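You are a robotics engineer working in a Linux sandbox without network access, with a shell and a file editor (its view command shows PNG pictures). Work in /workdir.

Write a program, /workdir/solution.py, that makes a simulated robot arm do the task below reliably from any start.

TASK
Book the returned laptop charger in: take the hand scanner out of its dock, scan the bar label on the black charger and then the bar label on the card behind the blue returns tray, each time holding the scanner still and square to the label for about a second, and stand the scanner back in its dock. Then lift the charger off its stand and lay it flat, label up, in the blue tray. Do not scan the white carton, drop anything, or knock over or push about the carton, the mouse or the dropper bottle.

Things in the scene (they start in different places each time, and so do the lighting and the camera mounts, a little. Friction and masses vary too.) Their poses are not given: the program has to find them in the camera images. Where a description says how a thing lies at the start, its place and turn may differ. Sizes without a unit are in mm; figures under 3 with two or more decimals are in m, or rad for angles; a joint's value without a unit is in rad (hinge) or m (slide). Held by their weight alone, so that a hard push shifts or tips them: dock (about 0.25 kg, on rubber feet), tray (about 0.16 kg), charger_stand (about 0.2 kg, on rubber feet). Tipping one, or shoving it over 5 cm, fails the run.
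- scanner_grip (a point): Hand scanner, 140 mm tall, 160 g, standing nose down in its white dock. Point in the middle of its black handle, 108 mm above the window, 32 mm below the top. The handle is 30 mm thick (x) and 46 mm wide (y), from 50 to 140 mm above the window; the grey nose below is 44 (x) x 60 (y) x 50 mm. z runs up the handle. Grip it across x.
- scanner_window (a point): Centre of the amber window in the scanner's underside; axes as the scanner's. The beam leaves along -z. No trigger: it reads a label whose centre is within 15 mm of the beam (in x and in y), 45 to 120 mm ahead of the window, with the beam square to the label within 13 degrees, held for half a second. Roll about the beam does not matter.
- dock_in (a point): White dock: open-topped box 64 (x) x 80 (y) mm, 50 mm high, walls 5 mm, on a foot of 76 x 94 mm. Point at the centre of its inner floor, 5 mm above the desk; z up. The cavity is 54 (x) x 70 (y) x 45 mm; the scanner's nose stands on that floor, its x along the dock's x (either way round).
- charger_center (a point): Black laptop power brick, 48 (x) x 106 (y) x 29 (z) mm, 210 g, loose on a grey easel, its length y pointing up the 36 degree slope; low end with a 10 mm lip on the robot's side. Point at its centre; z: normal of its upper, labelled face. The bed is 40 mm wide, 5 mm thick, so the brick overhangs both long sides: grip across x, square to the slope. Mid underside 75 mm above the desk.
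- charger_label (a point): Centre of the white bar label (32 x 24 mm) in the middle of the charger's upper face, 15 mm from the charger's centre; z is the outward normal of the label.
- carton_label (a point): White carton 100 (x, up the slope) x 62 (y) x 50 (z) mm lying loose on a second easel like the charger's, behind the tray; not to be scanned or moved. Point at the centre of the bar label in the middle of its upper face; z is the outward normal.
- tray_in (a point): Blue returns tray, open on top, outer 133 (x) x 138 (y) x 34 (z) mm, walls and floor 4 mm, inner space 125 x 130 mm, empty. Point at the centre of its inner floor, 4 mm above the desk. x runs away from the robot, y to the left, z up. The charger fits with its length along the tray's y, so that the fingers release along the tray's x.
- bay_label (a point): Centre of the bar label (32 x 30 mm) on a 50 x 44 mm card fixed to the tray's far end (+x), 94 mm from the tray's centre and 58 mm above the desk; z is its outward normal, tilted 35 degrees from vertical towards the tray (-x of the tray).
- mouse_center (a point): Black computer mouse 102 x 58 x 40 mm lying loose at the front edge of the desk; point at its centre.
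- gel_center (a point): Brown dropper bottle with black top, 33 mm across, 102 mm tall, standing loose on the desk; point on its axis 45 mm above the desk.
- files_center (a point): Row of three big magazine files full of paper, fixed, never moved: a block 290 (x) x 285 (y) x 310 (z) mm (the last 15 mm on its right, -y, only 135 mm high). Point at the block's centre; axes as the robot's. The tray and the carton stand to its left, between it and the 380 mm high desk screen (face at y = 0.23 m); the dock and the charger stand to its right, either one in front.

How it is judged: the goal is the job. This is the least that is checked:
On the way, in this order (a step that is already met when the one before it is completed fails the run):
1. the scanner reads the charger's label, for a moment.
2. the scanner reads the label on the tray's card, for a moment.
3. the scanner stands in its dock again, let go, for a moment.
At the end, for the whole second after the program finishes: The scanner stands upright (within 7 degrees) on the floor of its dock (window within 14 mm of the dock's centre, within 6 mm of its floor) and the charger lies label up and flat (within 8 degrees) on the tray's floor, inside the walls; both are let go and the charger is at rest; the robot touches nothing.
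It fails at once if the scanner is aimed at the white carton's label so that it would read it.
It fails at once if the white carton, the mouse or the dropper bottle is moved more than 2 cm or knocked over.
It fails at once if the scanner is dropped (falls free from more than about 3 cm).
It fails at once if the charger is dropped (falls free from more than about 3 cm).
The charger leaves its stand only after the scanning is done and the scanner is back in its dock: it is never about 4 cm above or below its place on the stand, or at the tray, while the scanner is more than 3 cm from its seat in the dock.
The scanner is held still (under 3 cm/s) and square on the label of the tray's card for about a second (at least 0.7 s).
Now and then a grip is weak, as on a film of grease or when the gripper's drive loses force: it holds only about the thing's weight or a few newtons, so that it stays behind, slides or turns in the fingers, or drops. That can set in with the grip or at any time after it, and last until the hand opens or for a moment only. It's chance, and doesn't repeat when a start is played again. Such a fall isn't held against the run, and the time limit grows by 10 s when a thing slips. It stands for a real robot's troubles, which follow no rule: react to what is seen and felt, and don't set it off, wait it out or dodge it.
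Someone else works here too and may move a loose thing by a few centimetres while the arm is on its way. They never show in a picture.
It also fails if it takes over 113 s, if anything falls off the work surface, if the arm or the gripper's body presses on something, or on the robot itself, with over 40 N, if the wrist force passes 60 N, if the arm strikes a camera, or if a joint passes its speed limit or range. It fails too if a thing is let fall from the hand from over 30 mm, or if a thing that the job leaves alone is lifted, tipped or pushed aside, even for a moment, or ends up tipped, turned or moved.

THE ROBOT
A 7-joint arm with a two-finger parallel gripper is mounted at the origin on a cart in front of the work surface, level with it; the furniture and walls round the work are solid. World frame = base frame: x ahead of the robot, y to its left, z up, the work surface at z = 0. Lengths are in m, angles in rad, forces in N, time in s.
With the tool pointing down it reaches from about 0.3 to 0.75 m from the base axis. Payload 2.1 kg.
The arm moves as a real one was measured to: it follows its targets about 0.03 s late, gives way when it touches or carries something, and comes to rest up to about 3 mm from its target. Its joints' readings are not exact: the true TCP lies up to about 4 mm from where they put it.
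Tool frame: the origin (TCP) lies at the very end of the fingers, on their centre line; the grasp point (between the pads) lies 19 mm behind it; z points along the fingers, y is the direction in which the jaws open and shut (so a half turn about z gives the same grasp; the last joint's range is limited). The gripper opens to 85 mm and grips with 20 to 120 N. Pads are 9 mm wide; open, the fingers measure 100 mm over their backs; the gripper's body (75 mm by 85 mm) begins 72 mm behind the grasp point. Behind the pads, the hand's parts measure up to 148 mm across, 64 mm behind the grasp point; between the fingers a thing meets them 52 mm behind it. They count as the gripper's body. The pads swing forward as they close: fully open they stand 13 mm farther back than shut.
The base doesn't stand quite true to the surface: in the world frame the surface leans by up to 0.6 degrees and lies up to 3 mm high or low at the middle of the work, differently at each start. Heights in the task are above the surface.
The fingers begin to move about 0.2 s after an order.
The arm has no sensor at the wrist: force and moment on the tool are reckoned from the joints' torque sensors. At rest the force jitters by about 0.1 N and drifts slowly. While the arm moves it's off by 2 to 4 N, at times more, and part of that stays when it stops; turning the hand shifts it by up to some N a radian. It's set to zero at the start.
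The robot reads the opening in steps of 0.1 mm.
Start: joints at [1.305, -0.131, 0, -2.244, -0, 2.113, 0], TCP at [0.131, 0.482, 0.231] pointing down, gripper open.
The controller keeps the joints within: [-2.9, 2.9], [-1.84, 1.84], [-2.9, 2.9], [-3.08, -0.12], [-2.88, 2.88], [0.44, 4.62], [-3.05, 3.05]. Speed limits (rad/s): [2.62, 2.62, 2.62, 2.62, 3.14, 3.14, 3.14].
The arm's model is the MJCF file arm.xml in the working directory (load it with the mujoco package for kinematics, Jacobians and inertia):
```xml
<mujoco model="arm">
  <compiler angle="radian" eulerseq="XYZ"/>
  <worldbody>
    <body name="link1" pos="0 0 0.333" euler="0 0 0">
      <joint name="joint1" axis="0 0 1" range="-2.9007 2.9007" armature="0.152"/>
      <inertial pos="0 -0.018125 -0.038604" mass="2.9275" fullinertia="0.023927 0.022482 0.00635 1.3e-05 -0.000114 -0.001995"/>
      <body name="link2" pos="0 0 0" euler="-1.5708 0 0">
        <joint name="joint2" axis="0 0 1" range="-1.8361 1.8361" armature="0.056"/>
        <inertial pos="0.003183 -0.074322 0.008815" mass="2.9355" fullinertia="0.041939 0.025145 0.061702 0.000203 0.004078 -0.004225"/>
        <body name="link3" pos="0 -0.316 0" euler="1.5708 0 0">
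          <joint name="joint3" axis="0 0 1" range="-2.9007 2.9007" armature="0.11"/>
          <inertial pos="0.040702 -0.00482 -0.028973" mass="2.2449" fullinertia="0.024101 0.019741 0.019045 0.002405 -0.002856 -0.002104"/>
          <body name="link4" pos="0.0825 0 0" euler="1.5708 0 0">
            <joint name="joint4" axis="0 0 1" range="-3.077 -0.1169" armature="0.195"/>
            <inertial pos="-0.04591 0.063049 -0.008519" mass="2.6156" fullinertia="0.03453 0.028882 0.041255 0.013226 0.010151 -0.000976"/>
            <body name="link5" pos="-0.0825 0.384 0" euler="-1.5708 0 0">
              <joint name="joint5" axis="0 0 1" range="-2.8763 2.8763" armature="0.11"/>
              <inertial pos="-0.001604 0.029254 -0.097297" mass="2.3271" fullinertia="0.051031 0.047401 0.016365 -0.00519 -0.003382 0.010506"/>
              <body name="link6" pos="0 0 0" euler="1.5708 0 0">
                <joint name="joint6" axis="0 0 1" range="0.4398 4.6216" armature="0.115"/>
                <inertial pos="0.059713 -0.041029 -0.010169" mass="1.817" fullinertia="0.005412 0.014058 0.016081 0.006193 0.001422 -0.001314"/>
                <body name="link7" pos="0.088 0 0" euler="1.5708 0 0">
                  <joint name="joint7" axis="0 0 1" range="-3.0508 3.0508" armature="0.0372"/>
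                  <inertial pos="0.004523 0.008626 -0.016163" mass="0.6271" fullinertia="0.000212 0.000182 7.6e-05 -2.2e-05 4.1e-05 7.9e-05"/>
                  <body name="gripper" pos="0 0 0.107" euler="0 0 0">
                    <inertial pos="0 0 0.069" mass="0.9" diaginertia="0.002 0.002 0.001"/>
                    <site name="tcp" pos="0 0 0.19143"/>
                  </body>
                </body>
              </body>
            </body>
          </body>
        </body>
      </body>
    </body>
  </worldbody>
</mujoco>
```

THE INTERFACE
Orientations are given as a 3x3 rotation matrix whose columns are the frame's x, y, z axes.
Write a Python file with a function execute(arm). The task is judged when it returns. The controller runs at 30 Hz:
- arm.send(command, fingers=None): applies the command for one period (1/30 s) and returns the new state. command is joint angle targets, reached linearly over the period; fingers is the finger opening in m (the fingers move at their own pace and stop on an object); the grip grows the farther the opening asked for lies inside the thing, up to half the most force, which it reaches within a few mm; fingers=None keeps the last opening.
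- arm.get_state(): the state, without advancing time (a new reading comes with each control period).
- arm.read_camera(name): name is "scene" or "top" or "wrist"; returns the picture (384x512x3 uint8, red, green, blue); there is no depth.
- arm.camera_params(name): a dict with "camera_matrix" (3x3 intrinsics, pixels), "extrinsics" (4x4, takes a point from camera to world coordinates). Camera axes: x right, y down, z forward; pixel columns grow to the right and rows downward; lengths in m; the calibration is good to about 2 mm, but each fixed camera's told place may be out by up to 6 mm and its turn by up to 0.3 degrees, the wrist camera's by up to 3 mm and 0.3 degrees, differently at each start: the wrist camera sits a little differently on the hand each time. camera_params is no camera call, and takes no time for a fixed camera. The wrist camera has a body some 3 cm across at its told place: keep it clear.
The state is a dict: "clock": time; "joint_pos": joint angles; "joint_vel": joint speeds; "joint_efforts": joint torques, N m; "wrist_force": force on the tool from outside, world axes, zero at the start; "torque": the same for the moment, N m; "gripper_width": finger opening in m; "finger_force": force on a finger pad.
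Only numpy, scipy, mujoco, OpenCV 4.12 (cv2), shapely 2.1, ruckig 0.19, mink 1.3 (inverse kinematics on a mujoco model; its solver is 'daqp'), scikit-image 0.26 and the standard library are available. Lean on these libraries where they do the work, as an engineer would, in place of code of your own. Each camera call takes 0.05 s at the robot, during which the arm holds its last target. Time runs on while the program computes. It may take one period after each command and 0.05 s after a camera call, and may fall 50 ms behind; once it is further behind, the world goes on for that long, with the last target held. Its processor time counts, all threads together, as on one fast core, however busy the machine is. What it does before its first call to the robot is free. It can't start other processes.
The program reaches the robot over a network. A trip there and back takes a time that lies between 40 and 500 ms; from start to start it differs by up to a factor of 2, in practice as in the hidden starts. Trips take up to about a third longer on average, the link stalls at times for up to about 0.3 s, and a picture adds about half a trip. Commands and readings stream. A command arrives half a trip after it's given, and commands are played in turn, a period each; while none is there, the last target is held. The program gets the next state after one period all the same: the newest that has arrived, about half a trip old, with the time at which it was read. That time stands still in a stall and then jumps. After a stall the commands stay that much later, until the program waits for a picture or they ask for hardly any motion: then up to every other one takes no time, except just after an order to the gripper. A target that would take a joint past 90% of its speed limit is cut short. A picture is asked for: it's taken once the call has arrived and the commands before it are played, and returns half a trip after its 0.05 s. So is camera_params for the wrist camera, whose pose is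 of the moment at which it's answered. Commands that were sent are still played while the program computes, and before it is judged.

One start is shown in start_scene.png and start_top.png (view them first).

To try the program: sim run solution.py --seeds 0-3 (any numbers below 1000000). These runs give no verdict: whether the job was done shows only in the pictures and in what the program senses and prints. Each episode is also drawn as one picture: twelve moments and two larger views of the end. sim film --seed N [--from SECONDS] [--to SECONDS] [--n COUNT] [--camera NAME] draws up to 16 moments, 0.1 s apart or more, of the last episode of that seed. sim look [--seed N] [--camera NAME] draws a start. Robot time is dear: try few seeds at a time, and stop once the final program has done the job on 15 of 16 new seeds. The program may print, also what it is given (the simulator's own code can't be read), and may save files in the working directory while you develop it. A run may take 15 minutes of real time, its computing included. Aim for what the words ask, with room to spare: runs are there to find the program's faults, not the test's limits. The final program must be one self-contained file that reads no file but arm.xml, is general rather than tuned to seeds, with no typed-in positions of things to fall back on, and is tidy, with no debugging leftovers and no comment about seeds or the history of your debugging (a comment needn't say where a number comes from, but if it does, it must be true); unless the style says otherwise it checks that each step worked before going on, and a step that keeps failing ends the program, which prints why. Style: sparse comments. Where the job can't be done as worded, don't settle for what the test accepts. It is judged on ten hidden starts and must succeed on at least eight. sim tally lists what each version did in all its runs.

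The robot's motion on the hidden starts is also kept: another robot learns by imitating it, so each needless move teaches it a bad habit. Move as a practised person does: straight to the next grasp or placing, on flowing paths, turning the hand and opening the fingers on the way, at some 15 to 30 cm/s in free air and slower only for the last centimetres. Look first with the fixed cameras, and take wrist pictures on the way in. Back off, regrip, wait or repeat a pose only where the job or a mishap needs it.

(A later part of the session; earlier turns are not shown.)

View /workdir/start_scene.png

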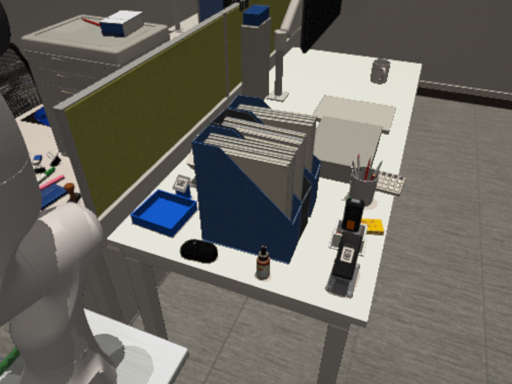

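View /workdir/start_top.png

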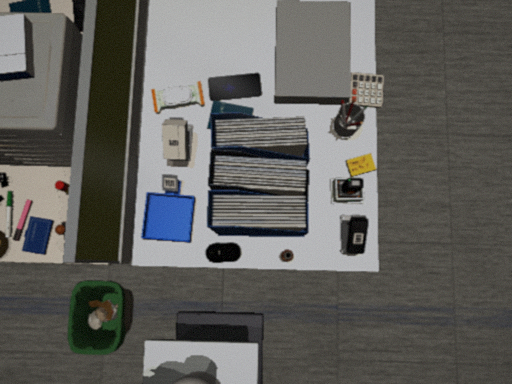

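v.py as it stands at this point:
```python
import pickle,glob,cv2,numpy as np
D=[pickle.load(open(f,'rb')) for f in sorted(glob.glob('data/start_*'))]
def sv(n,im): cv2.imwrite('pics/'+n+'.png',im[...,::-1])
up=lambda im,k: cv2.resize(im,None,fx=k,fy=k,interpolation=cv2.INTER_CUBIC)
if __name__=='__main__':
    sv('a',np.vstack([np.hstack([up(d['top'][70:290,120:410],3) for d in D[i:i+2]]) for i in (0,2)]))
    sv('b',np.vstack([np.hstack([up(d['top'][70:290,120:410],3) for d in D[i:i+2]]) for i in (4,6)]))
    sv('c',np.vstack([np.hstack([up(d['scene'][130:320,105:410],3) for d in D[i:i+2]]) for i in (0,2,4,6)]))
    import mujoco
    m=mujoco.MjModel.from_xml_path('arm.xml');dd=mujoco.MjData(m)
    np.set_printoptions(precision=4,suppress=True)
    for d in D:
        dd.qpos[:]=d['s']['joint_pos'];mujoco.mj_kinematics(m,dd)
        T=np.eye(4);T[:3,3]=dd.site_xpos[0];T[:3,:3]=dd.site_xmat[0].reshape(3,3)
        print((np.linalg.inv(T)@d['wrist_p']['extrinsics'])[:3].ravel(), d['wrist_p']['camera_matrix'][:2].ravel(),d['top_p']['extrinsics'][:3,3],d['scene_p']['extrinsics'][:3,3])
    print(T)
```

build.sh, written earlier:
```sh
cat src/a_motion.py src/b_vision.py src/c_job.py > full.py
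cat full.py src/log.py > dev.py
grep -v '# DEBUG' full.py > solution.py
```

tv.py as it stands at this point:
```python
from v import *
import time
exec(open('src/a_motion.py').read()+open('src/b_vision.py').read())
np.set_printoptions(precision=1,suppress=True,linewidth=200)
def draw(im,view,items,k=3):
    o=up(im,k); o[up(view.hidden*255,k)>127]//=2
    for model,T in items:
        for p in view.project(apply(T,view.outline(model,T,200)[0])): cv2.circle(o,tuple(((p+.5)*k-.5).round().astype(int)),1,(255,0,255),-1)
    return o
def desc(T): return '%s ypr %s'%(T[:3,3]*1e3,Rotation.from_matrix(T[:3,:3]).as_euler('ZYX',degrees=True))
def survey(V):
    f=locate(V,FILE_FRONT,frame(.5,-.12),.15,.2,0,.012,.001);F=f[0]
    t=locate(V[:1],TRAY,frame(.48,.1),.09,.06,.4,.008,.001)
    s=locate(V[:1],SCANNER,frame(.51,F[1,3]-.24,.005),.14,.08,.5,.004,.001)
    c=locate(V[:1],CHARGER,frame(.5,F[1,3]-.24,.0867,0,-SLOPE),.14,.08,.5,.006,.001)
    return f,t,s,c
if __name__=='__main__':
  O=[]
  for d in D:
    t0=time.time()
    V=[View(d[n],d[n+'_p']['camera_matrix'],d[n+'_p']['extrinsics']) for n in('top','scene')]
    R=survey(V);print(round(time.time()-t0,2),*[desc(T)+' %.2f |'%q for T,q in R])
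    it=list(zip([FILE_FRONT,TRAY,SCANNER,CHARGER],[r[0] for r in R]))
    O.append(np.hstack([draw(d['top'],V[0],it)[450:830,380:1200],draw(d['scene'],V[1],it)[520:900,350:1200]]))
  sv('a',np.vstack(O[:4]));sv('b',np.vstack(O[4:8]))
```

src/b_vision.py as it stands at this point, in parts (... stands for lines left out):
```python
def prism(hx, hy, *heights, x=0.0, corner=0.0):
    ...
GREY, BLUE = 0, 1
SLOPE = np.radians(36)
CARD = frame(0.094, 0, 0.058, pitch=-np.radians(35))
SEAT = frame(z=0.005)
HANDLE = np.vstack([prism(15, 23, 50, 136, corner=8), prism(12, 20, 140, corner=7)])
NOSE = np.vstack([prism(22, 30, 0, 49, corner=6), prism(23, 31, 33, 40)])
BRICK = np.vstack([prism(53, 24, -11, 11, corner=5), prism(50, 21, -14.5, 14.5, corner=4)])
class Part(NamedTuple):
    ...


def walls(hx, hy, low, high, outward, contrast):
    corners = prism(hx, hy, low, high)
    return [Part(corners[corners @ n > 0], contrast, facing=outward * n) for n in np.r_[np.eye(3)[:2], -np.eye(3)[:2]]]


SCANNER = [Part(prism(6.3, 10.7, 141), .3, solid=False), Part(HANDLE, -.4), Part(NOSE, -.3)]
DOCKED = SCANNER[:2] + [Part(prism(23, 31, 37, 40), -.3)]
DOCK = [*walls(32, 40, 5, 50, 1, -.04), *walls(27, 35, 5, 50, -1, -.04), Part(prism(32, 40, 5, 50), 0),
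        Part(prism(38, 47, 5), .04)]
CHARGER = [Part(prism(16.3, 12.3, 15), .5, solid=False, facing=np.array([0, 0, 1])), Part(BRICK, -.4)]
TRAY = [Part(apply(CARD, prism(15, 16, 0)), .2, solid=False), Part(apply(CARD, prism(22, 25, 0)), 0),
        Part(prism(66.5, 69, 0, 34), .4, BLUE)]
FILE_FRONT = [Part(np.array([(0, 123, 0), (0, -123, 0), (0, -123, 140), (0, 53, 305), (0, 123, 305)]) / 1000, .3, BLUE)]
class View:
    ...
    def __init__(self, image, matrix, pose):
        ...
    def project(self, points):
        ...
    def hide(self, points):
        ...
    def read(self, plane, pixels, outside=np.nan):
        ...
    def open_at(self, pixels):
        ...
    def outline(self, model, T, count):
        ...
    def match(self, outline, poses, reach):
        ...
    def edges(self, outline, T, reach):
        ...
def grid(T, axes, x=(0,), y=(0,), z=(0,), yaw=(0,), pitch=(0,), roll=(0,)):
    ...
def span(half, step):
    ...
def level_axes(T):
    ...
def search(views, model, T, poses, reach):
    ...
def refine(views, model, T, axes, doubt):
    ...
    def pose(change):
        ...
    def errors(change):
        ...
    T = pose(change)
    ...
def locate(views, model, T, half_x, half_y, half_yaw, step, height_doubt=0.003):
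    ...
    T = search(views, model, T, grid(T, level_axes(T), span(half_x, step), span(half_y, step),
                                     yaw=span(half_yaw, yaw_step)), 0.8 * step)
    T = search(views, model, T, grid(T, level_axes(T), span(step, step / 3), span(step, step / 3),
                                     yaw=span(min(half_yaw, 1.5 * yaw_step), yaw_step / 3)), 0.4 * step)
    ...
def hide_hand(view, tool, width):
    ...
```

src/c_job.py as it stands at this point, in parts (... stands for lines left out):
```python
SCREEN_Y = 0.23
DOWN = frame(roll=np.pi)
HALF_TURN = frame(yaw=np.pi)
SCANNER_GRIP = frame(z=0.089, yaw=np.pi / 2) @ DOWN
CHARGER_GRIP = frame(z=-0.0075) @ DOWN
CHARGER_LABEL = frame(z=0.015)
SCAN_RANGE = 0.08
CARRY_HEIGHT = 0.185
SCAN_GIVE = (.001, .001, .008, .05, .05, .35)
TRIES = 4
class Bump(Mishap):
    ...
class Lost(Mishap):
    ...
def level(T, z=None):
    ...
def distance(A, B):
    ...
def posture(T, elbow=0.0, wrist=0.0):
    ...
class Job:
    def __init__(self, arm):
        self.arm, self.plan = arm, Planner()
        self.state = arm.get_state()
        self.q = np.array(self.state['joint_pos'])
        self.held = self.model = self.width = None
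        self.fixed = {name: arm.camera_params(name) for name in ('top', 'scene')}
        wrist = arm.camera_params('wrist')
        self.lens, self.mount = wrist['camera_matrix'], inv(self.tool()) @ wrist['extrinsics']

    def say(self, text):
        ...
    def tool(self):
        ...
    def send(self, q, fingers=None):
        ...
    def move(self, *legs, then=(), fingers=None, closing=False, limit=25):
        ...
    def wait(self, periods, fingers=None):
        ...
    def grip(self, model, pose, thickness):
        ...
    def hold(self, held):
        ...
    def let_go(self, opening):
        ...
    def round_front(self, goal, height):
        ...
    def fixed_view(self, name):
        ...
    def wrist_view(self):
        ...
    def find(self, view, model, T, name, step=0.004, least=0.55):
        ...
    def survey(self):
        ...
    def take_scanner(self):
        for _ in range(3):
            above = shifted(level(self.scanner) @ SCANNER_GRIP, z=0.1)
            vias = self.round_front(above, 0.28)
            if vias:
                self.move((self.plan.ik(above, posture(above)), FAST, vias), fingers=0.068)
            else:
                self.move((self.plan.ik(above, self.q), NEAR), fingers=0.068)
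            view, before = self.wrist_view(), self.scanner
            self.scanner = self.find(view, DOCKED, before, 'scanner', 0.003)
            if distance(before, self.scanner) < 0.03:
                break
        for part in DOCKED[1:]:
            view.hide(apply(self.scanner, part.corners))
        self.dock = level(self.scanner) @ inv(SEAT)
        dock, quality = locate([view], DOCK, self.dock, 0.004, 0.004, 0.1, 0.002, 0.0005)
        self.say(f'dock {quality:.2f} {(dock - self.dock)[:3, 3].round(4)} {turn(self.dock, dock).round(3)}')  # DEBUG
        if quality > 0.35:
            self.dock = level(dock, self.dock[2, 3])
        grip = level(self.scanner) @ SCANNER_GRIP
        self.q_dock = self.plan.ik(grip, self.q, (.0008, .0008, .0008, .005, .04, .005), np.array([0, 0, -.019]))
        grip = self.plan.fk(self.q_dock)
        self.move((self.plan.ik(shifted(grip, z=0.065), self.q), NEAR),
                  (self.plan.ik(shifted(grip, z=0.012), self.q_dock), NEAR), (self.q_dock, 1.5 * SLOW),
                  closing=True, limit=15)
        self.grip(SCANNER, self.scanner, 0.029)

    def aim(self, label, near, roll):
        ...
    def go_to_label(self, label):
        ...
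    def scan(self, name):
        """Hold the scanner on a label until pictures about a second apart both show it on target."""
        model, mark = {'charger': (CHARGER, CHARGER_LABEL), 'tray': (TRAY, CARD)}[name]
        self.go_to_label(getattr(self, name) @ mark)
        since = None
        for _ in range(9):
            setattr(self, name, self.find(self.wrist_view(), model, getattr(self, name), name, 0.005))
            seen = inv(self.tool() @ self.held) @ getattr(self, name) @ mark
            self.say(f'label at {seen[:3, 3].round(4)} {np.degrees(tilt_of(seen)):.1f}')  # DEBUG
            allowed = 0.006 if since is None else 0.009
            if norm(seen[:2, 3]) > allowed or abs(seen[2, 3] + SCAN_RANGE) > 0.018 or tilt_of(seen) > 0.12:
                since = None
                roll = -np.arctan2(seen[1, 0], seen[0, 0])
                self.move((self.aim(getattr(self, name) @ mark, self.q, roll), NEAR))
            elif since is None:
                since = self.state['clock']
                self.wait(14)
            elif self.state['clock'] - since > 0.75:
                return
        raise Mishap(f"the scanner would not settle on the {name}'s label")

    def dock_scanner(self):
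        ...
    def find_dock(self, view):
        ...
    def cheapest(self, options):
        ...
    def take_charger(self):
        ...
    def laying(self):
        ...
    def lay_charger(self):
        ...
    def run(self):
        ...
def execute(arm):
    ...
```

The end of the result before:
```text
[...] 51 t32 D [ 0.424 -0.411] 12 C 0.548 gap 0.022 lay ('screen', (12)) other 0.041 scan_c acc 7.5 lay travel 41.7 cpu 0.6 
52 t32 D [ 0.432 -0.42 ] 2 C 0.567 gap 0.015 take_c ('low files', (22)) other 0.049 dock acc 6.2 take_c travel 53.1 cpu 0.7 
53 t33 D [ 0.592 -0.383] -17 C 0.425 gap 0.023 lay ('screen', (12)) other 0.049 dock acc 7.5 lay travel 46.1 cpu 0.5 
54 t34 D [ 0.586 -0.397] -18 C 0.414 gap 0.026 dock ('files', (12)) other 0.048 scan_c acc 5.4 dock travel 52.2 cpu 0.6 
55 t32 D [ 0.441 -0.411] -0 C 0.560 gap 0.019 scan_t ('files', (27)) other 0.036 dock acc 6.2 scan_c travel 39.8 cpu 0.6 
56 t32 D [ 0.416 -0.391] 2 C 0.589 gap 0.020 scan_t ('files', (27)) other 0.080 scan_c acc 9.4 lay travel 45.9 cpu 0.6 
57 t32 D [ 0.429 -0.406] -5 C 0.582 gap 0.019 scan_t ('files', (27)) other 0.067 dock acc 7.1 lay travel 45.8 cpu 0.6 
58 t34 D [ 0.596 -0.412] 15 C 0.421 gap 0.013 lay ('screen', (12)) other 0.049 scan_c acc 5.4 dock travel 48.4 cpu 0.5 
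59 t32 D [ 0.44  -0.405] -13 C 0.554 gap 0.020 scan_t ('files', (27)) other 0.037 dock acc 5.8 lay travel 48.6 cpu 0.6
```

```bash
cd /workdir; sim run dev.py --seeds 0-3
```

```text
seed 0: ran (39.18 s, 1.03 s of it while the program computed)
  peaks (forces smoothed over 0.04 s; joint_speed as a share of its limit): {'wrist_N': 7.05, 'joint_speed': 0.54}
  printed:
      0.7 s: tray 0.93 [ 4.782e-01  9.480e-02 -1.000e-04] [ 0.    -0.     0.044]
      0.7 s: scanner 0.95 [ 0.5899 -0.3972  0.005 ] [-0.     0.     0.146]
      0.7 s: charger 1.00 [ 0.4213 -0.3912  0.0866] [ 0.069 -0.626  0.212]
      6.0 s: scanner 0.89 [ 0.5883 -0.395   0.003 ] [-0.0017  0.0022 -0.002 ] [ 0.    -0.003  0.047]
      6.0 s: dock 0.63 [ 0.0008 -0.001   0.    ] [ 0.     0.    -0.043]
     10.8 s: in hand 0.51 [-0.0004  0.0001 -0.0035] [-0.003 -0.003  0.004]
     10.8 s: charger 1.00 [ 0.4222 -0.3891  0.0862] [ 0.0008  0.0021 -0.0004] [ 0.    -0.     0.005]
     10.8 s: label at [ 0.0015  0.0024 -0.0835] 1.6
     11.6 s: in hand 0.55 [-0.0054 -0.0001  0.0018] [ 0.001 -0.06   0.004]
     11.6 s: charger 1.00 [ 0.4214 -0.3893  0.086 ] [-0.0007 -0.0002 -0.0003] [ 0.    -0.     0.001]
     11.6 s: label at [ 0.0013  0.0128 -0.081 ] 4.6
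     12.4 s: in hand 0.60 [ 0.0046  0.0002 -0.002 ] [-0.002  0.056 -0.002]
     12.4 s: charger 0.98 [ 0.4245 -0.3874  0.0877] [0.0031 0.0019 0.0018] [ 0.    -0.     0.012]
     12.4 s: label at [ 0.004  -0.0056 -0.0815] 2.5
     13.1 s: in hand 0.54 [ 0.      0.0001 -0.0006] [-0.001  0.002  0.   ]
     13.1 s: charger 1.00 [ 0.4202 -0.3903  0.0863] [-0.0044 -0.0029 -0.0014] [ 0.    -0.    -0.006]
     13.1 s: label at [-0.0033 -0.0031 -0.0773] 0.2
     13.9 s: in hand 0.49 [-0.      0.      0.0001] [-0.    -0.001  0.002]
     13.9 s: charger 1.00 [ 0.4218 -0.3892  0.0859] [ 0.0016  0.0011 -0.0004] [ 0.    -0.     0.002]
     13.9 s: label at [-0.0024 -0.0017 -0.0791] 0.1
     17.2 s: in hand 0.88 [ 0.0006 -0.0002  0.0007] [0.002 0.001 0.001]
     17.2 s: tray 0.96 [0.474  0.0952 0.0034] [-0.0042  0.0005  0.0035] [ 0.    -0.     0.011]
     17.2 s: label at [-0.      0.0011 -0.0731] 0.6
     18.0 s: in hand 0.89 [0.0001 0.0001 0.0003] [-0.001 -0.     0.001]
     18.0 s: tray 0.96 [0.4748 0.0951 0.0032] [ 0.0008 -0.0001 -0.0002] [ 0.    -0.    -0.001]
     18.0 s: label at [ 0.0009  0.0008 -0.0732] 0.6
     21.7 s: in hand 1.00 [ 0.0001 -0.      0.0002] [ 0.001 -0.    -0.002]
     21.7 s: dock 0.77 [ 0.0005 -0.0003  0.0002] [0.    0.    0.001] / 0.77 [ 0.0005 -0.0003  0.0002]
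     25.0 s: docked 0.81 [ 0.0008 -0.0009 -0.001 ] 0.7
     27.6 s: charger 0.98 [ 0.4245 -0.3915  0.0898] [ 0.0027 -0.0024  0.004 ] [ 0.    -0.    -0.015]
     34.5 s: in hand 0.84 [-0.0005 -0.0004 -0.0018] [-0.002  0.012  0.007]
     34.5 s: tray 0.95 [0.4763 0.0901 0.0053] [ 0.0015 -0.005   0.002 ] [-0.    -0.    -0.002]
     36.9 s: laid 0.96 [-0.0026  0.0009  0.0165] 0.6
     37.7 s: done
    log data/run_219655402.pkl
seed 1: ran (13.93 s, 0.7 s of it while the program computed)
  peaks (forces smoothed over 0.04 s; joint_speed as a share of its limit): {'wrist_N': 3.4, 'joint_speed': 0.59}
  printed:
      0.6 s: tray 0.92 [ 4.516e-01  1.119e-01 -1.000e-04] [ 0.     0.    -0.079]
      0.6 s: scanner 0.95 [ 0.4372 -0.4049  0.005 ] [-0.     0.    -0.217]
      0.6 s: charger 1.00 [ 0.5824 -0.3815  0.0867] [ 0.114 -0.621  0.35 ]
      5.5 s: scanner 0.77 [ 0.4442 -0.4123  0.0043] [ 0.007  -0.0074 -0.0007] [0.    0.001 0.026]
      5.5 s: dock 0.59 [ 0.0066 -0.0032  0.0001] [ 0.     0.    -0.006]
      9.4 s: in hand 0.58 [-0.0002  0.0014 -0.001 ] [ 0.007 -0.01   0.005]
      9.4 s: charger 0.91 [ 0.5916 -0.388   0.0871] [ 0.0091 -0.0066  0.0004] [0.    0.    0.015]
      9.4 s: label at [ 0.0091 -0.0047 -0.0827] 2.0
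     10.2 s: in hand 0.51 [-0.0008 -0.0001  0.0008] [ 0.001 -0.011  0.007]
     10.2 s: charger 0.91 [ 0.5919 -0.3878  0.0877] [0.0003 0.0002 0.0006] [ 0.    -0.     0.006]
     10.2 s: label at [ 0.0032  0.0051 -0.0766] 1.1
     10.8 s: in hand 0.51 [ 0.0004  0.0001 -0.0007] [-0.001  0.008  0.002]
     10.8 s: charger 0.93 [ 0.5907 -0.3893  0.0873] [-0.0012 -0.0014 -0.0004] [ 0.    -0.     0.001]
     10.8 s: label at [ 0.001  -0.0005 -0.079 ] 0.2
     11.6 s: in hand 0.62 [ 0.027  -0.      0.0126] [0.004 0.127 0.003]
     11.6 s: charger 0.70 [ 0.591  -0.388   0.0867] [ 0.0002  0.0013 -0.0006] [ 0.    -0.     0.003]
     11.6 s: label at [ 0.0014 -0.0354 -0.0638] 7.4
     12.5 s: in hand 0.65 [ 0.0003 -0.0009  0.0005] [ 0.006 -0.001 -0.002]
     12.5 s: charger 0.45 [ 0.5612 -0.419   0.0876] [-0.0298 -0.031   0.001 ] [-0.   -0.   -0.13]
     12.5 s: stopped: the charger is not to be seen
    log data/run_219631743.pkl
seed 2: ran (38.06 s, 0.88 s of it while the program computed)
  peaks (forces smoothed over 0.04 s; joint_speed as a share of its limit): {'wrist_N': 7.62, 'joint_speed': 0.55}; upsets: ['tray was moved 19 mm at 14.9 s']
  printed:
      0.9 s: tray 0.89 [ 4.545e-01  8.930e-02 -1.000e-04] [0.    0.    0.114]
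      0.9 s: scanner 0.97 [ 0.59   -0.4016  0.005 ] [ 0.     0.    -0.318]
      0.9 s: charger 0.99 [ 0.432  -0.4096  0.0867] [-0.017 -0.628 -0.053]
      6.2 s: scanner 0.91 [ 0.5874 -0.4028  0.0023] [-0.0026 -0.0012 -0.0027] [-0.    -0.     0.009]
      6.2 s: dock 0.62 [0.0002 0.0021 0.    ] [ 0.    -0.    -0.009]
     11.2 s: in hand 0.68 [0.0023 0.0003 0.0011] [-0.003 -0.001  0.005]
     11.2 s: charger 1.00 [ 0.4289 -0.4096  0.0822] [-0.0032 -0.     -0.0045] [ 0.    -0.     0.024]
     11.2 s: label at [-0.0024 -0.0032 -0.08  ] 1.3
     12.1 s: in hand 0.68 [-0.0001  0.     -0.0002] [-0.     0.     0.001]
     12.1 s: charger 1.00 [ 0.4295 -0.4094  0.0809] [ 0.0006  0.0002 -0.0013] [ 0.    -0.    -0.004]
     12.1 s: label at [-0.0028 -0.0029 -0.0815] 1.2
     15.3 s: in hand 0.79 [ 0.0001 -0.0003  0.0003] [ 0.003 -0.    -0.001]
     15.3 s: tray 0.97 [ 4.666e-01  7.910e-02 -3.000e-04] [ 0.0121 -0.0102 -0.0002] [ 0. -0.  0.]
     15.3 s: label at [ 0.011  -0.0107 -0.0844] 1.0
     16.1 s: in hand 0.90 [0.0001 0.0003 0.0003] [-0.002 -0.001  0.002]
     16.1 s: tray 0.98 [ 0.4676  0.08   -0.0008] [ 0.001   0.001  -0.0004] [-0.    -0.     0.004]
     16.1 s: label at [ 0.0028  0.0022 -0.0792] 0.3
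     17.0 s: in hand 0.89 [-0.      0.     -0.0003] [-0.     0.001  0.001]
     17.0 s: tray 0.97 [ 0.4671  0.0793 -0.0008] [-0.0005 -0.0007 -0.0001] [-0.    -0.    -0.004]
     17.0 s: label at [ 0.0019  0.0012 -0.0794] 0.1
     20.6 s: in hand 0.95 [ 0.0002 -0.      0.0007] [ 0.001 -0.001 -0.003]
     20.6 s: dock 0.86 [0.0005 0.0001 0.    ] [ 0.    -0.001  0.003] / 0.86 [0.0004 0.0001 0.    ]
     23.9 s: docked 0.77 [ 0.0001 -0.001  -0.0011] 0.4
     26.3 s: charger 0.88 [ 0.433  -0.4121  0.0832] [ 0.0035 -0.0027  0.0023] [ 0.   -0.   -0.02]
     33.2 s: in hand 0.84 [0.0004 0.     0.0004] [-0.003  0.017  0.008]
     33.2 s: tray 0.94 [0.4695 0.0734 0.001 ] [ 0.0024 -0.006   0.0018] [ 0.    -0.    -0.002]
     35.7 s: laid 0.90 [-0.0086  0.006   0.0165] 0.7
     36.5 s: done
    log data/run_219655328.pkl
seed 3: ran (40.7 s, 1.03 s of it while the program computed)
  peaks (forces smoothed over 0.04 s; joint_speed as a share of its limit): {'wrist_N': 6.32, 'joint_speed': 0.6}; upsets: ['tray was moved 25 mm at 16.0 s']
  printed:
      0.9 s: tray 0.90 [ 4.737e-01  1.123e-01 -2.000e-04] [ 0.    -0.    -0.116]
      0.9 s: scanner 0.90 [ 0.5728 -0.3836  0.005 ] [-0.    -0.001 -0.056]
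      0.9 s: charger 0.99 [ 0.4172 -0.4559  0.0867] [ 0.008 -0.628  0.024]
      6.3 s: scanner 0.86 [ 0.5743 -0.379   0.0011] [ 0.0015  0.0046 -0.0039] [ 0.    -0.003  0.01 ]
      6.3 s: dock 0.52 [ 0.0037 -0.0019 -0.    ] [ 0.    -0.    -0.019]
     11.4 s: in hand 0.53 [-0.0008  0.0014 -0.0008] [-0.004 -0.013  0.021]
     11.4 s: charger 1.00 [ 0.418  -0.4521  0.0829] [ 0.0008  0.0037 -0.0038] [ 0.    -0.     0.009]
     11.4 s: label at [-0.0017  0.0058 -0.083 ] 2.0
     12.3 s: in hand 0.58 [ 0.0003  0.0001 -0.    ] [-0.001  0.002  0.006]
     12.3 s: charger 0.99 [ 0.4202 -0.4527  0.0827] [ 0.0022 -0.0005 -0.0002] [ 0.    -0.     0.007]
     12.3 s: label at [ 0.0038  0.0018 -0.0802] 0.5
     13.2 s: in hand 0.60 [-0.0001 -0.     -0.0001] [ 0.    -0.001  0.002]
     13.2 s: charger 1.00 [ 0.4191 -0.4516  0.0812] [-0.0012  0.001  -0.0015] [ 0.    -0.    -0.003]
     13.2 s: label at [ 0.0018  0.0022 -0.0808] 0.5
     17.0 s: in hand 0.84 [ 0.0006  0.     -0.001 ] [-0.001  0.009  0.002]
     17.0 s: tray 0.91 [ 0.4632  0.1396 -0.0017] [-0.0105  0.0273 -0.0015] [-0.    -0.     0.012]
     17.0 s: label at [-0.0096  0.0262 -0.0742] 1.0
     17.9 s: in hand 0.86 [-0.0002  0.0001  0.0002] [-0.001 -0.003 -0.   ]
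     17.9 s: tray 0.95 [ 0.4643  0.1377 -0.0024] [ 0.0011 -0.0019 -0.0007] [ 0.001 -0.    -0.003]
     17.9 s: label at [ 0.0027  0.0001 -0.0808] 1.4
     18.8 s: in hand 0.88 [ 0.0002  0.0001 -0.0001] [-0.     0.002  0.001]
     18.8 s: tray 0.96 [ 0.4636  0.1398 -0.0024] [-0.0007  0.0022  0.0001] [ 0.    -0.     0.004]
     18.8 s: label at [ 0.0016  0.0021 -0.0803] 1.3
     22.6 s: in hand 0.95 [ 0.0001 -0.0001  0.0002] [ 0.001  0.    -0.001]
     22.6 s: dock 0.66 [ 0.0002 -0.0003  0.0001] [ 0.    -0.     0.001] / 0.66 [ 0.0002 -0.0003  0.0001]
     26.0 s: docked 0.84 [ 0.0007 -0.0006  0.0009] 1.1
     28.5 s: charger 1.00 [ 0.4189 -0.4534  0.0825] [-0.0002 -0.0018  0.0013] [ 0.    -0.    -0.017]
     35.9 s: in hand 0.81 [ 0.0014 -0.      0.0012] [-0.    -0.005 -0.003]
     35.9 s: tray 0.92 [ 0.4647  0.1391 -0.0007] [ 0.0011 -0.0008  0.0016] [ 0.    -0.    -0.002]
     38.4 s: laid 0.89 [ 0.0006 -0.003   0.0153] 0.4
     39.1 s: done
    log data/run_219654094.pkl
seed 0 drawn, picture: /workdir/pics/film_13_0.png
seed 1 drawn, picture: /workdir/pics/film_13_1.png
seed 2 drawn, picture: /workdir/pics/film_13_2.png
seed 3 drawn, picture: /workdir/pics/film_13_3.png
4 run
```

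```bash
cd /workdir; python - <<'E'
from v import *
O=[]
for f,idx in(('219631743',(2,3,6,7)),('219655402',(2,3,4,8)),('219654094',(2,3,6,9))):
    L=pickle.load(open('data/run_%s.pkl'%f,'rb'))
    O.append(np.hstack([up(np.clip(L['I'][i][1][90:384,120:380]*1.4,0,255).astype('u1'),2) for i in idx]))
sv('a',np.vstack(O))
E
```

View /workdir/pics/a.png

View /workdir/pics/film_13_3.png

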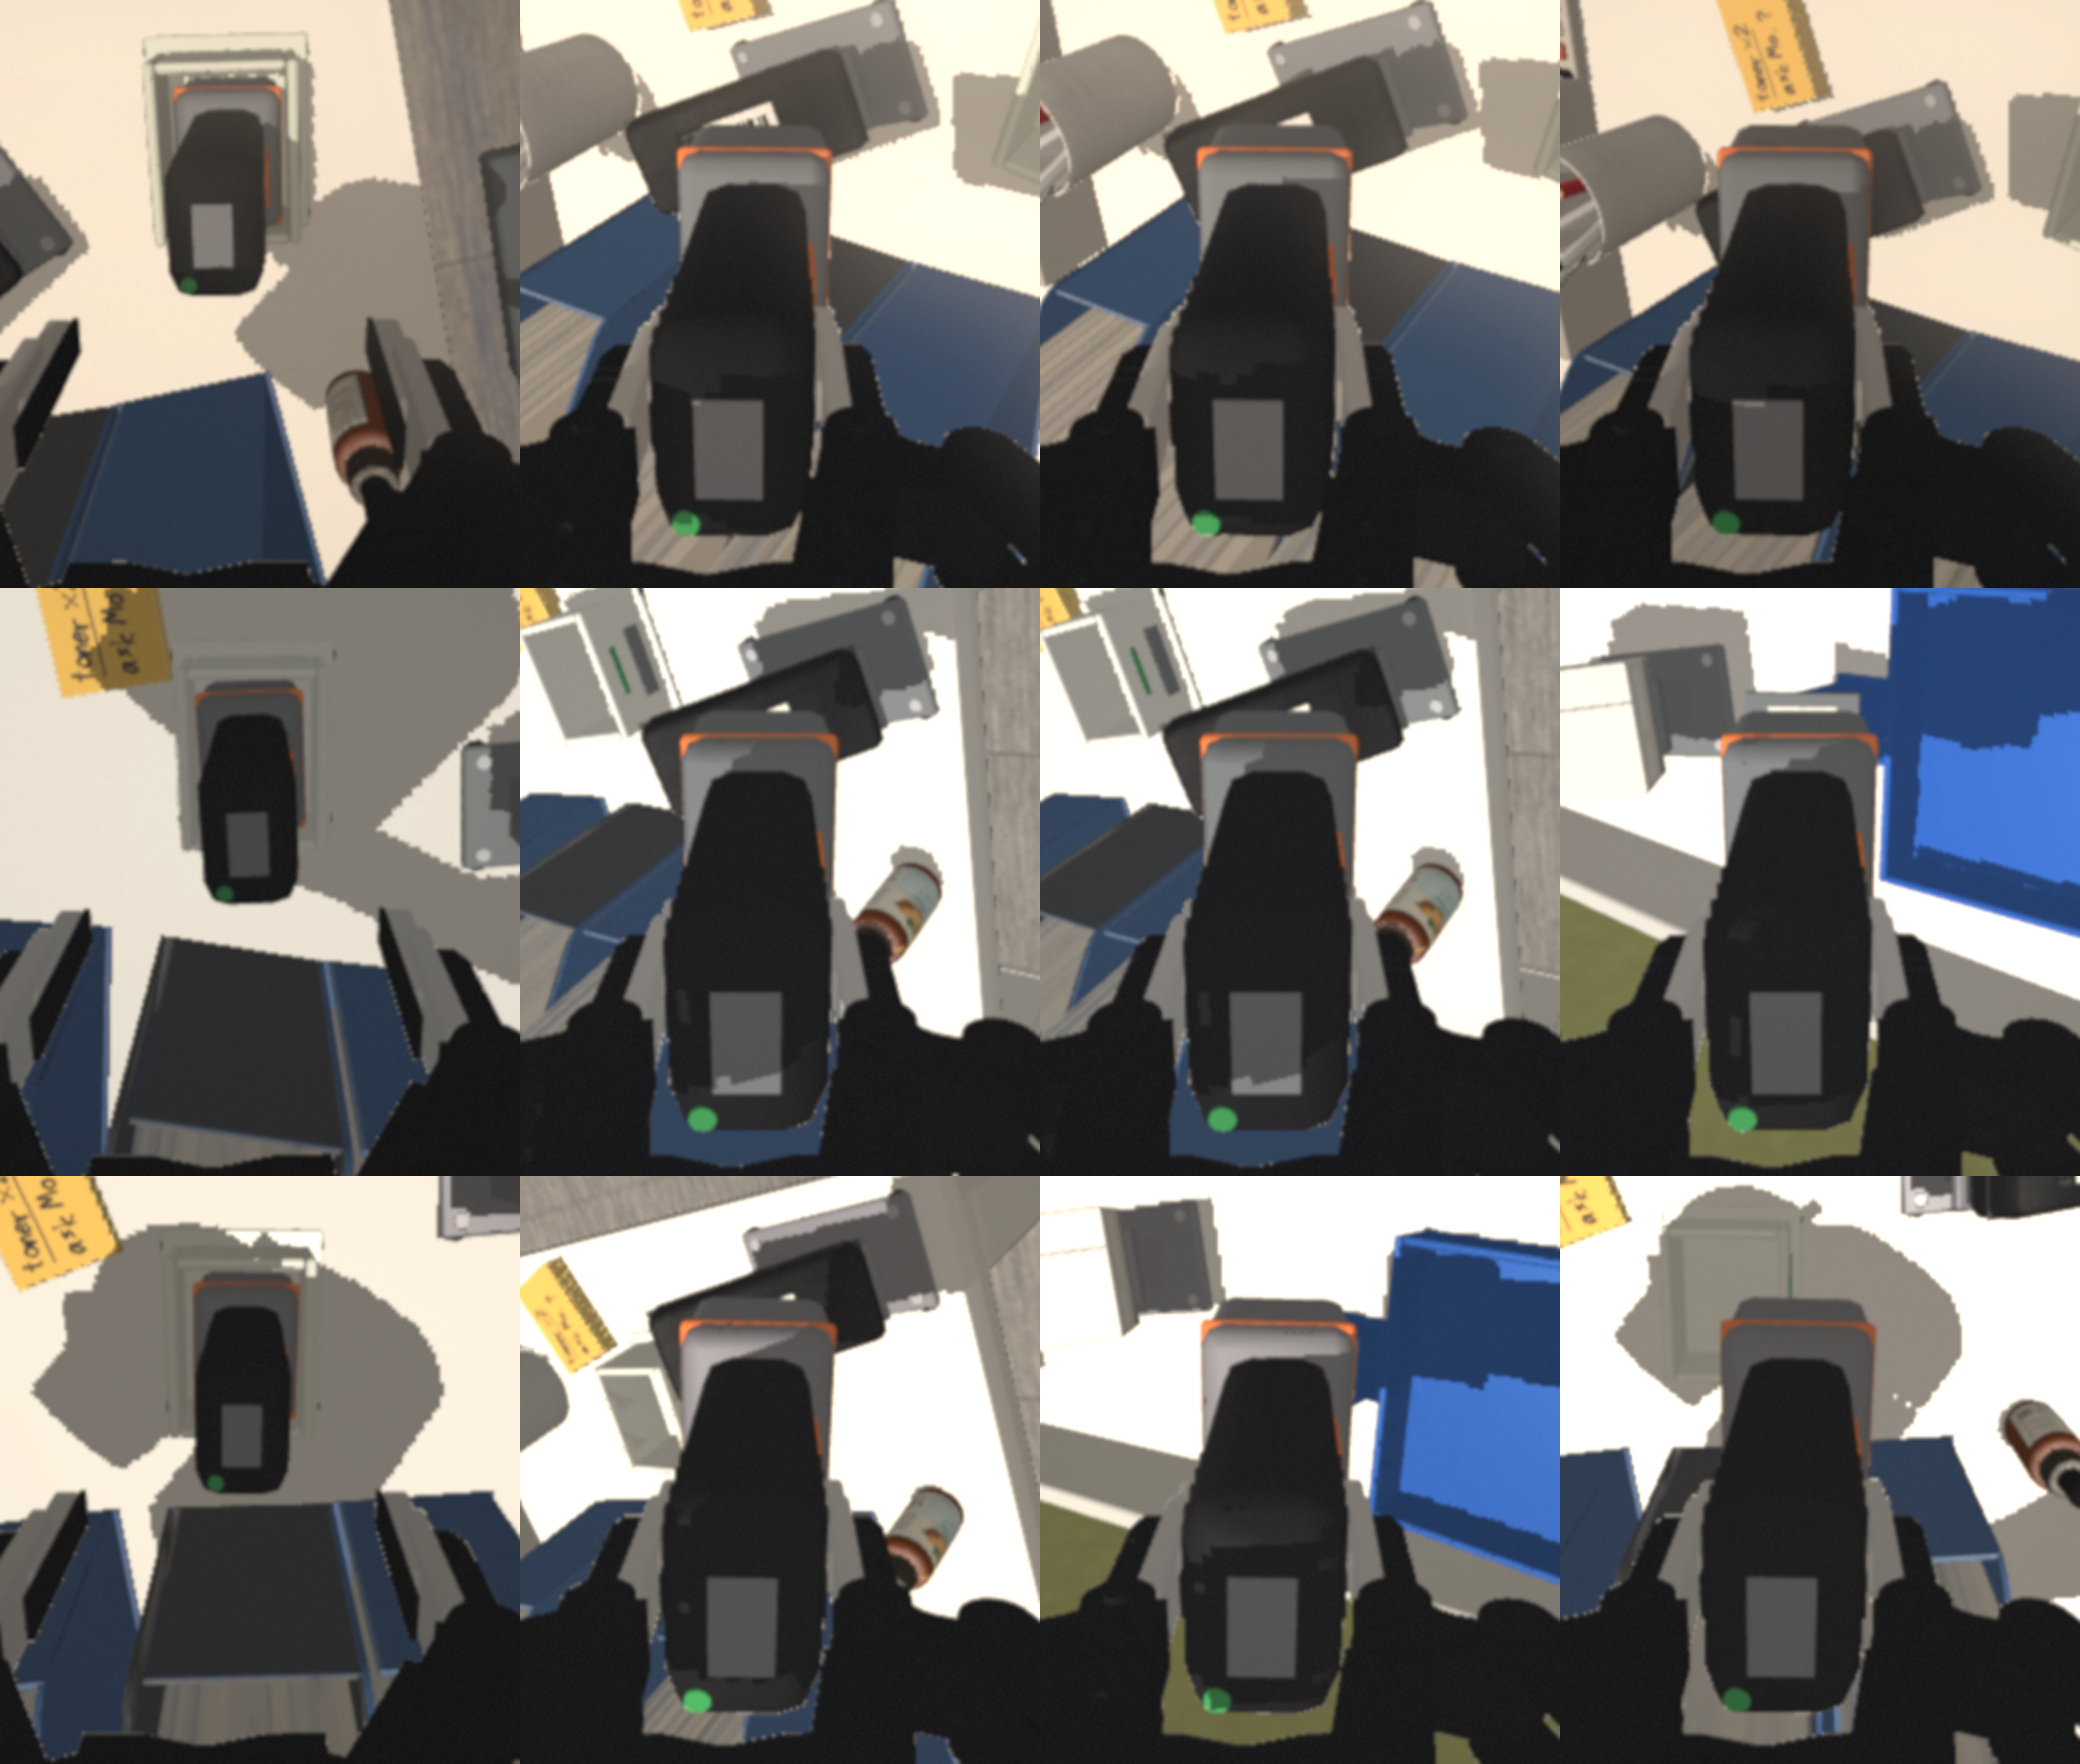

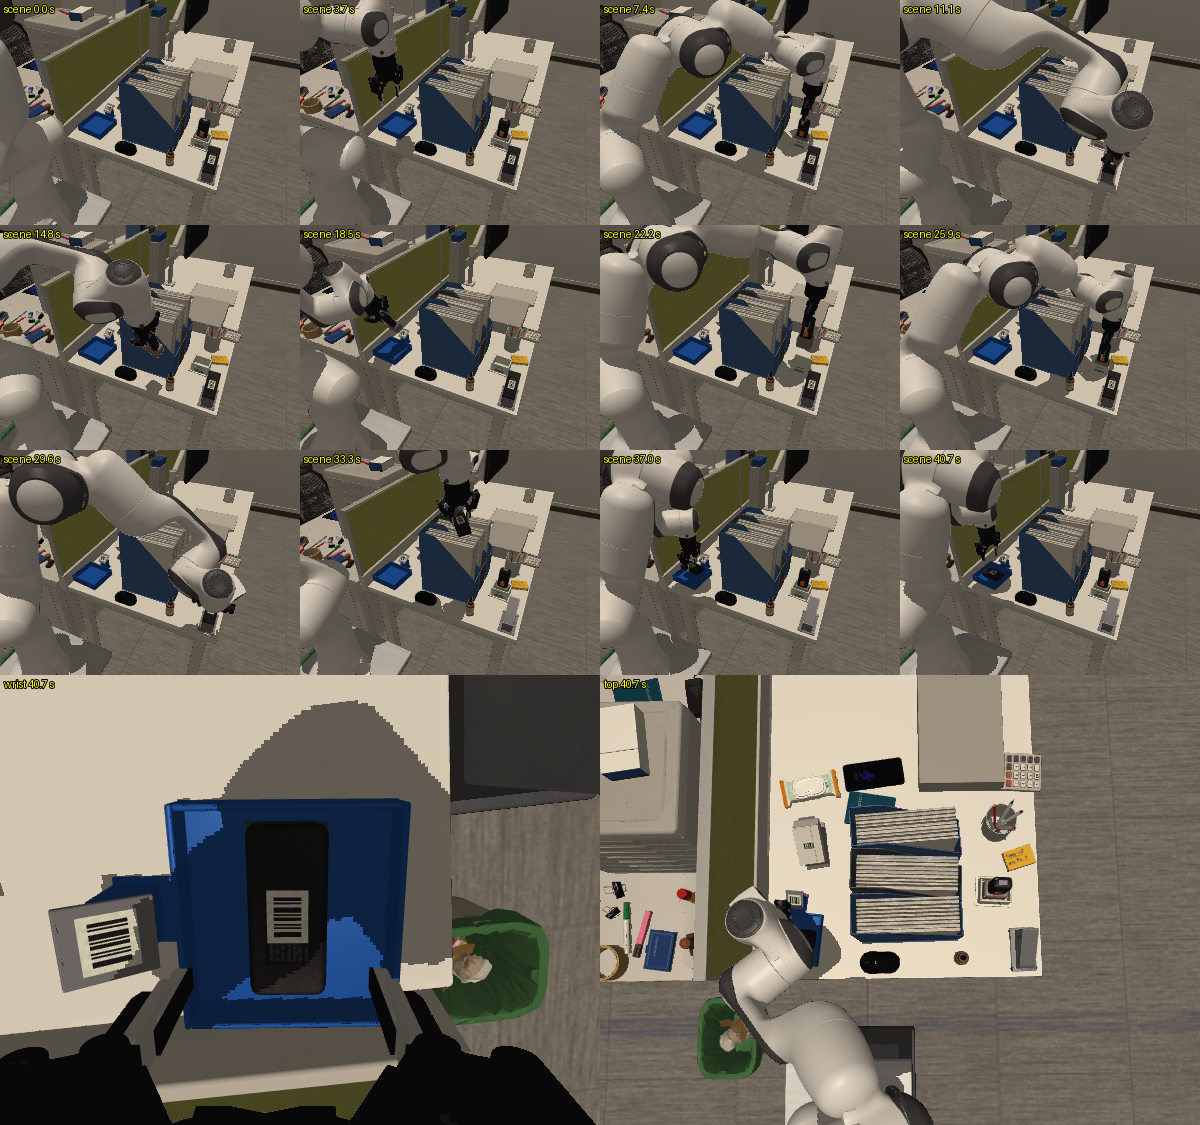

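```bash
cd /workdir; python - <<'E'
s=open('src/b_vision.py').read()
s=s.replace("SCANNER = [Part(prism(6.3, 10.7, 141), .3, solid=False), Part(HANDLE, -.4), Part(NOSE, -.3)]\nDOCKED = SCANNER[:2] + [Part(prism(23, 31, 37, 40), -.3)]",
"""DISPLAY = Part(prism(6.3, 10.7, 141), .3, solid=False, facing=np.array([0, 0, 1]))
SCANNER = [DISPLAY, Part(HANDLE, -.4), Part(prism(22.5, 0.7, 38, 40) - (0, .0303, 0), -.15, BLUE, False), Part(NOSE, 0)]
DOCKED = [DISPLAY, Part(HANDLE, -.4), Part(prism(23, 31, 37, 40), -.3)]""")
open('src/b_vision.py','w').write(s)
s=open('src/c_job.py').read()
s=s.replace('''            if distance(before, self.scanner) < 0.03:
                break
''','''            if not self.trued and distance(before, self.scanner) < 0.014:
                # So small a difference is the top camera's error, and the same for the other things.
                error = (self.scanner - before)[:2, 3]
                self.charger, self.tray = shifted(self.charger, *error), shifted(self.tray, *error / 2)
            self.trued = True
            if distance(before, self.scanner) < 0.03:
                break
''').replace("self.held = self.model = self.width = None\n","self.held = self.model = self.width = None\n        self.trued = False\n")
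s=s.replace("self.dock, 0.004, 0.004, 0.1,","self.dock, 0.006, 0.006, 0.1,")
s=s.replace("allowed = 0.006 if","allowed = 0.0065 if").replace("if norm(seen[:2, 3]) > allowed or","if max(abs(seen[:2, 3])) > allowed or")
open('src/c_job.py','w').write(s)
E
sh build.sh
cat > th.py <<'E'
import pickle,sys,glob
exec(open('full.py').read())
np.set_printoptions(precision=1,suppress=True,linewidth=200)
P=Planner();H0=inv(SCANNER_GRIP)
for f in sys.argv[1:]:
    L=pickle.load(open(f,'rb'));c,s=L['C']['wrist'];K=c['camera_matrix'];M=inv(P.fk(s['joint_pos']))@c['extrinsics'];print(f)
    for n,im,s,k in L['I']:
        if n!='wrist' or abs(s['gripper_width']-.029)>.004:continue
        tool=P.fk(s['joint_pos']);v=View(im,K,tool@M);hide_hand(v,tool,s['gripper_width']);pads=tool@frame(z=-.015);T=tool@H0
        a=refine([v],SCANNER,T,pads,(.01,.003,.01,.01,.1,.02))
        poses = grid(T, pads, span(.021, .003), (0,), np.arange(-.005, .05, .005), pitch=span(.8, .04))
        b=refine([v],SCANNER,search([v],SCANNER,T,poses,.002),pads,(.01,.003,.02,.01,.1,.02))
        print('%.1f'%s['clock'],*['%.2f %s %s |'%(q,(inv(tool)@X-H0)[:3,3]*1e3,np.degrees(turn(H0,inv(tool)@X))) for X,q in(a,b)])
E
python th.py data/run_2196*
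```

```text
data/run_219631743.pkl
9.4 0.91 [-1.8  0.6 -1. ] [ 0.6 -1.3  0.5] | 0.91 [-1.8  0.6 -1. ] [ 0.6 -1.3  0.5] |
10.2 0.90 [-1.9  0.7 -1. ] [ 0.6 -1.4  0.6] | 0.90 [-1.9  0.6 -0.9] [ 0.6 -1.4  0.5] |
10.8 0.90 [-1.8  0.6 -1. ] [ 0.6 -1.4  0.6] | 0.90 [-1.8  0.6 -1. ] [ 0.6 -1.4  0.5] |
11.6 0.90 [-1.7  0.7 -1.1] [ 0.5 -1.3  0.6] | 0.90 [-1.7  0.7 -1.2] [ 0.5 -1.3  0.6] |
12.5 0.91 [-1.7  0.8 -0.9] [ 0.5 -1.4  0.5] | 0.91 [-1.7  0.8 -0.9] [ 0.5 -1.4  0.6] |
data/run_219654094.pkl
11.4 0.93 [-2.6  0.2 -1. ] [-0.2 -1.6  0.9] | 0.94 [-2.9  0.3 -0.3] [-0.2 -2.1  0.9] |
12.3 0.92 [-2.6  0.2 -1.3] [-0.2 -1.5  0.9] | 0.94 [-2.8  0.4 -0.1] [-0.3 -2.2  0.9] |
13.2 0.92 [-2.9  0.3 -0.7] [-0.3 -2.   1. ] | 0.93 [-2.9  0.4 -0.3] [-0.3 -2.1  1. ] |
17.0 0.84 [-1.6  0.2 -0.9] [-0.2 -0.4  0.9] | 0.97 [-2.7  0.1  2.6] [-0.1 -2.7  0.8] |
17.9 0.83 [-1.6  0.2 -0.8] [-0.2 -0.5  1. ] | 0.96 [-2.8  0.3  1.2] [-0.2 -2.4  1. ] |
18.8 0.81 [-1.5  0.2 -0.7] [-0.2 -0.3  1. ] | 0.97 [-2.8  0.2  2.2] [-0.2 -2.7  1. ] |
22.6 0.96 [-2.8  0.3 -0.3] [-0.2 -2.   1. ] | 0.96 [-2.9  0.3 -0.4] [-0.2 -2.1  1. ] |
data/run_219655328.pkl
11.2 0.88 [ 0.3 -0.5  0.6] [-0.1 -0.9  0.2] | 0.90 [ 0.4 -0.4  2.8] [-0.  -1.4  0.3] |
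12.1 0.89 [ 0.3 -0.5  0.7] [-0.1 -0.9  0.2] | 0.90 [ 0.4 -0.4  2.8] [-0.  -1.4  0.3] |
15.3 0.91 [ 0.2 -0.5  0.9] [ 0.  -1.1  0.3] | 0.94 [ 0.3 -0.6  2.9] [ 0.1 -1.5  0.3] |
16.1 0.91 [ 0.1 -0.4  1. ] [-0.  -1.1  0.3] | 0.94 [ 0.2 -0.5  2.8] [ 0.  -1.5  0.2] |
17.0 0.91 [ 0.2 -0.6  0.8] [ 0.  -1.   0.2] | 0.94 [ 0.3 -0.4  2.8] [ 0.  -1.5  0.2] |
20.6 0.92 [ 0.2 -0.3  1.3] [-0.  -1.1  0.4] | 0.93 [ 0.3 -0.3  2.3] [-0.  -1.3  0.3] |
data/run_219655402.pkl
10.8 0.71 [-1.5 -0.5 -2.7] [-0.3 -0.  -0. ] | 0.92 [-3.  -0.6 -3.4] [-0.3 -1.7 -0.1] |
11.6 0.72 [-1.5 -0.6 -2.9] [-0.3 -0.  -0. ] | 0.92 [-3.  -0.6 -3.6] [-0.3 -1.6  0.1] |
12.4 0.84 [-1.8 -0.6 -3.1] [-0.2 -0.3  0.1] | 0.93 [-3.  -0.5 -2.5] [-0.3 -1.9  0.1] |
13.1 0.80 [-1.6 -0.6 -2.7] [-0.3 -0.3  0. ] | 0.94 [-2.9 -0.5 -2.2] [-0.3 -1.9 -0. ] |
13.9 0.77 [-1.6 -0.6 -2.9] [-0.2 -0.2  0. ] | 0.94 [-2.9 -0.6 -2.3] [-0.2 -1.9  0. ] |
17.2 0.75 [-1.2 -0.5 -3.1] [-0.3  0.4 -0. ] | 0.91 [-2.6  0.4  3.7] [-0.3 -3.3  0. ] |
18.0 0.77 [-1.3 -0.5 -3.1] [-0.3  0.2 -0. ] | 0.96 [-2.7  0.1  1.2] [-0.3 -2.7 -0.1] |
21.7 0.76 [-1.2 -0.5 -3.2] [-0.3  0.4 -0. ] | 0.97 [-2.9 -0.5 -3. ] [-0.3 -1.8  0.1] |
```

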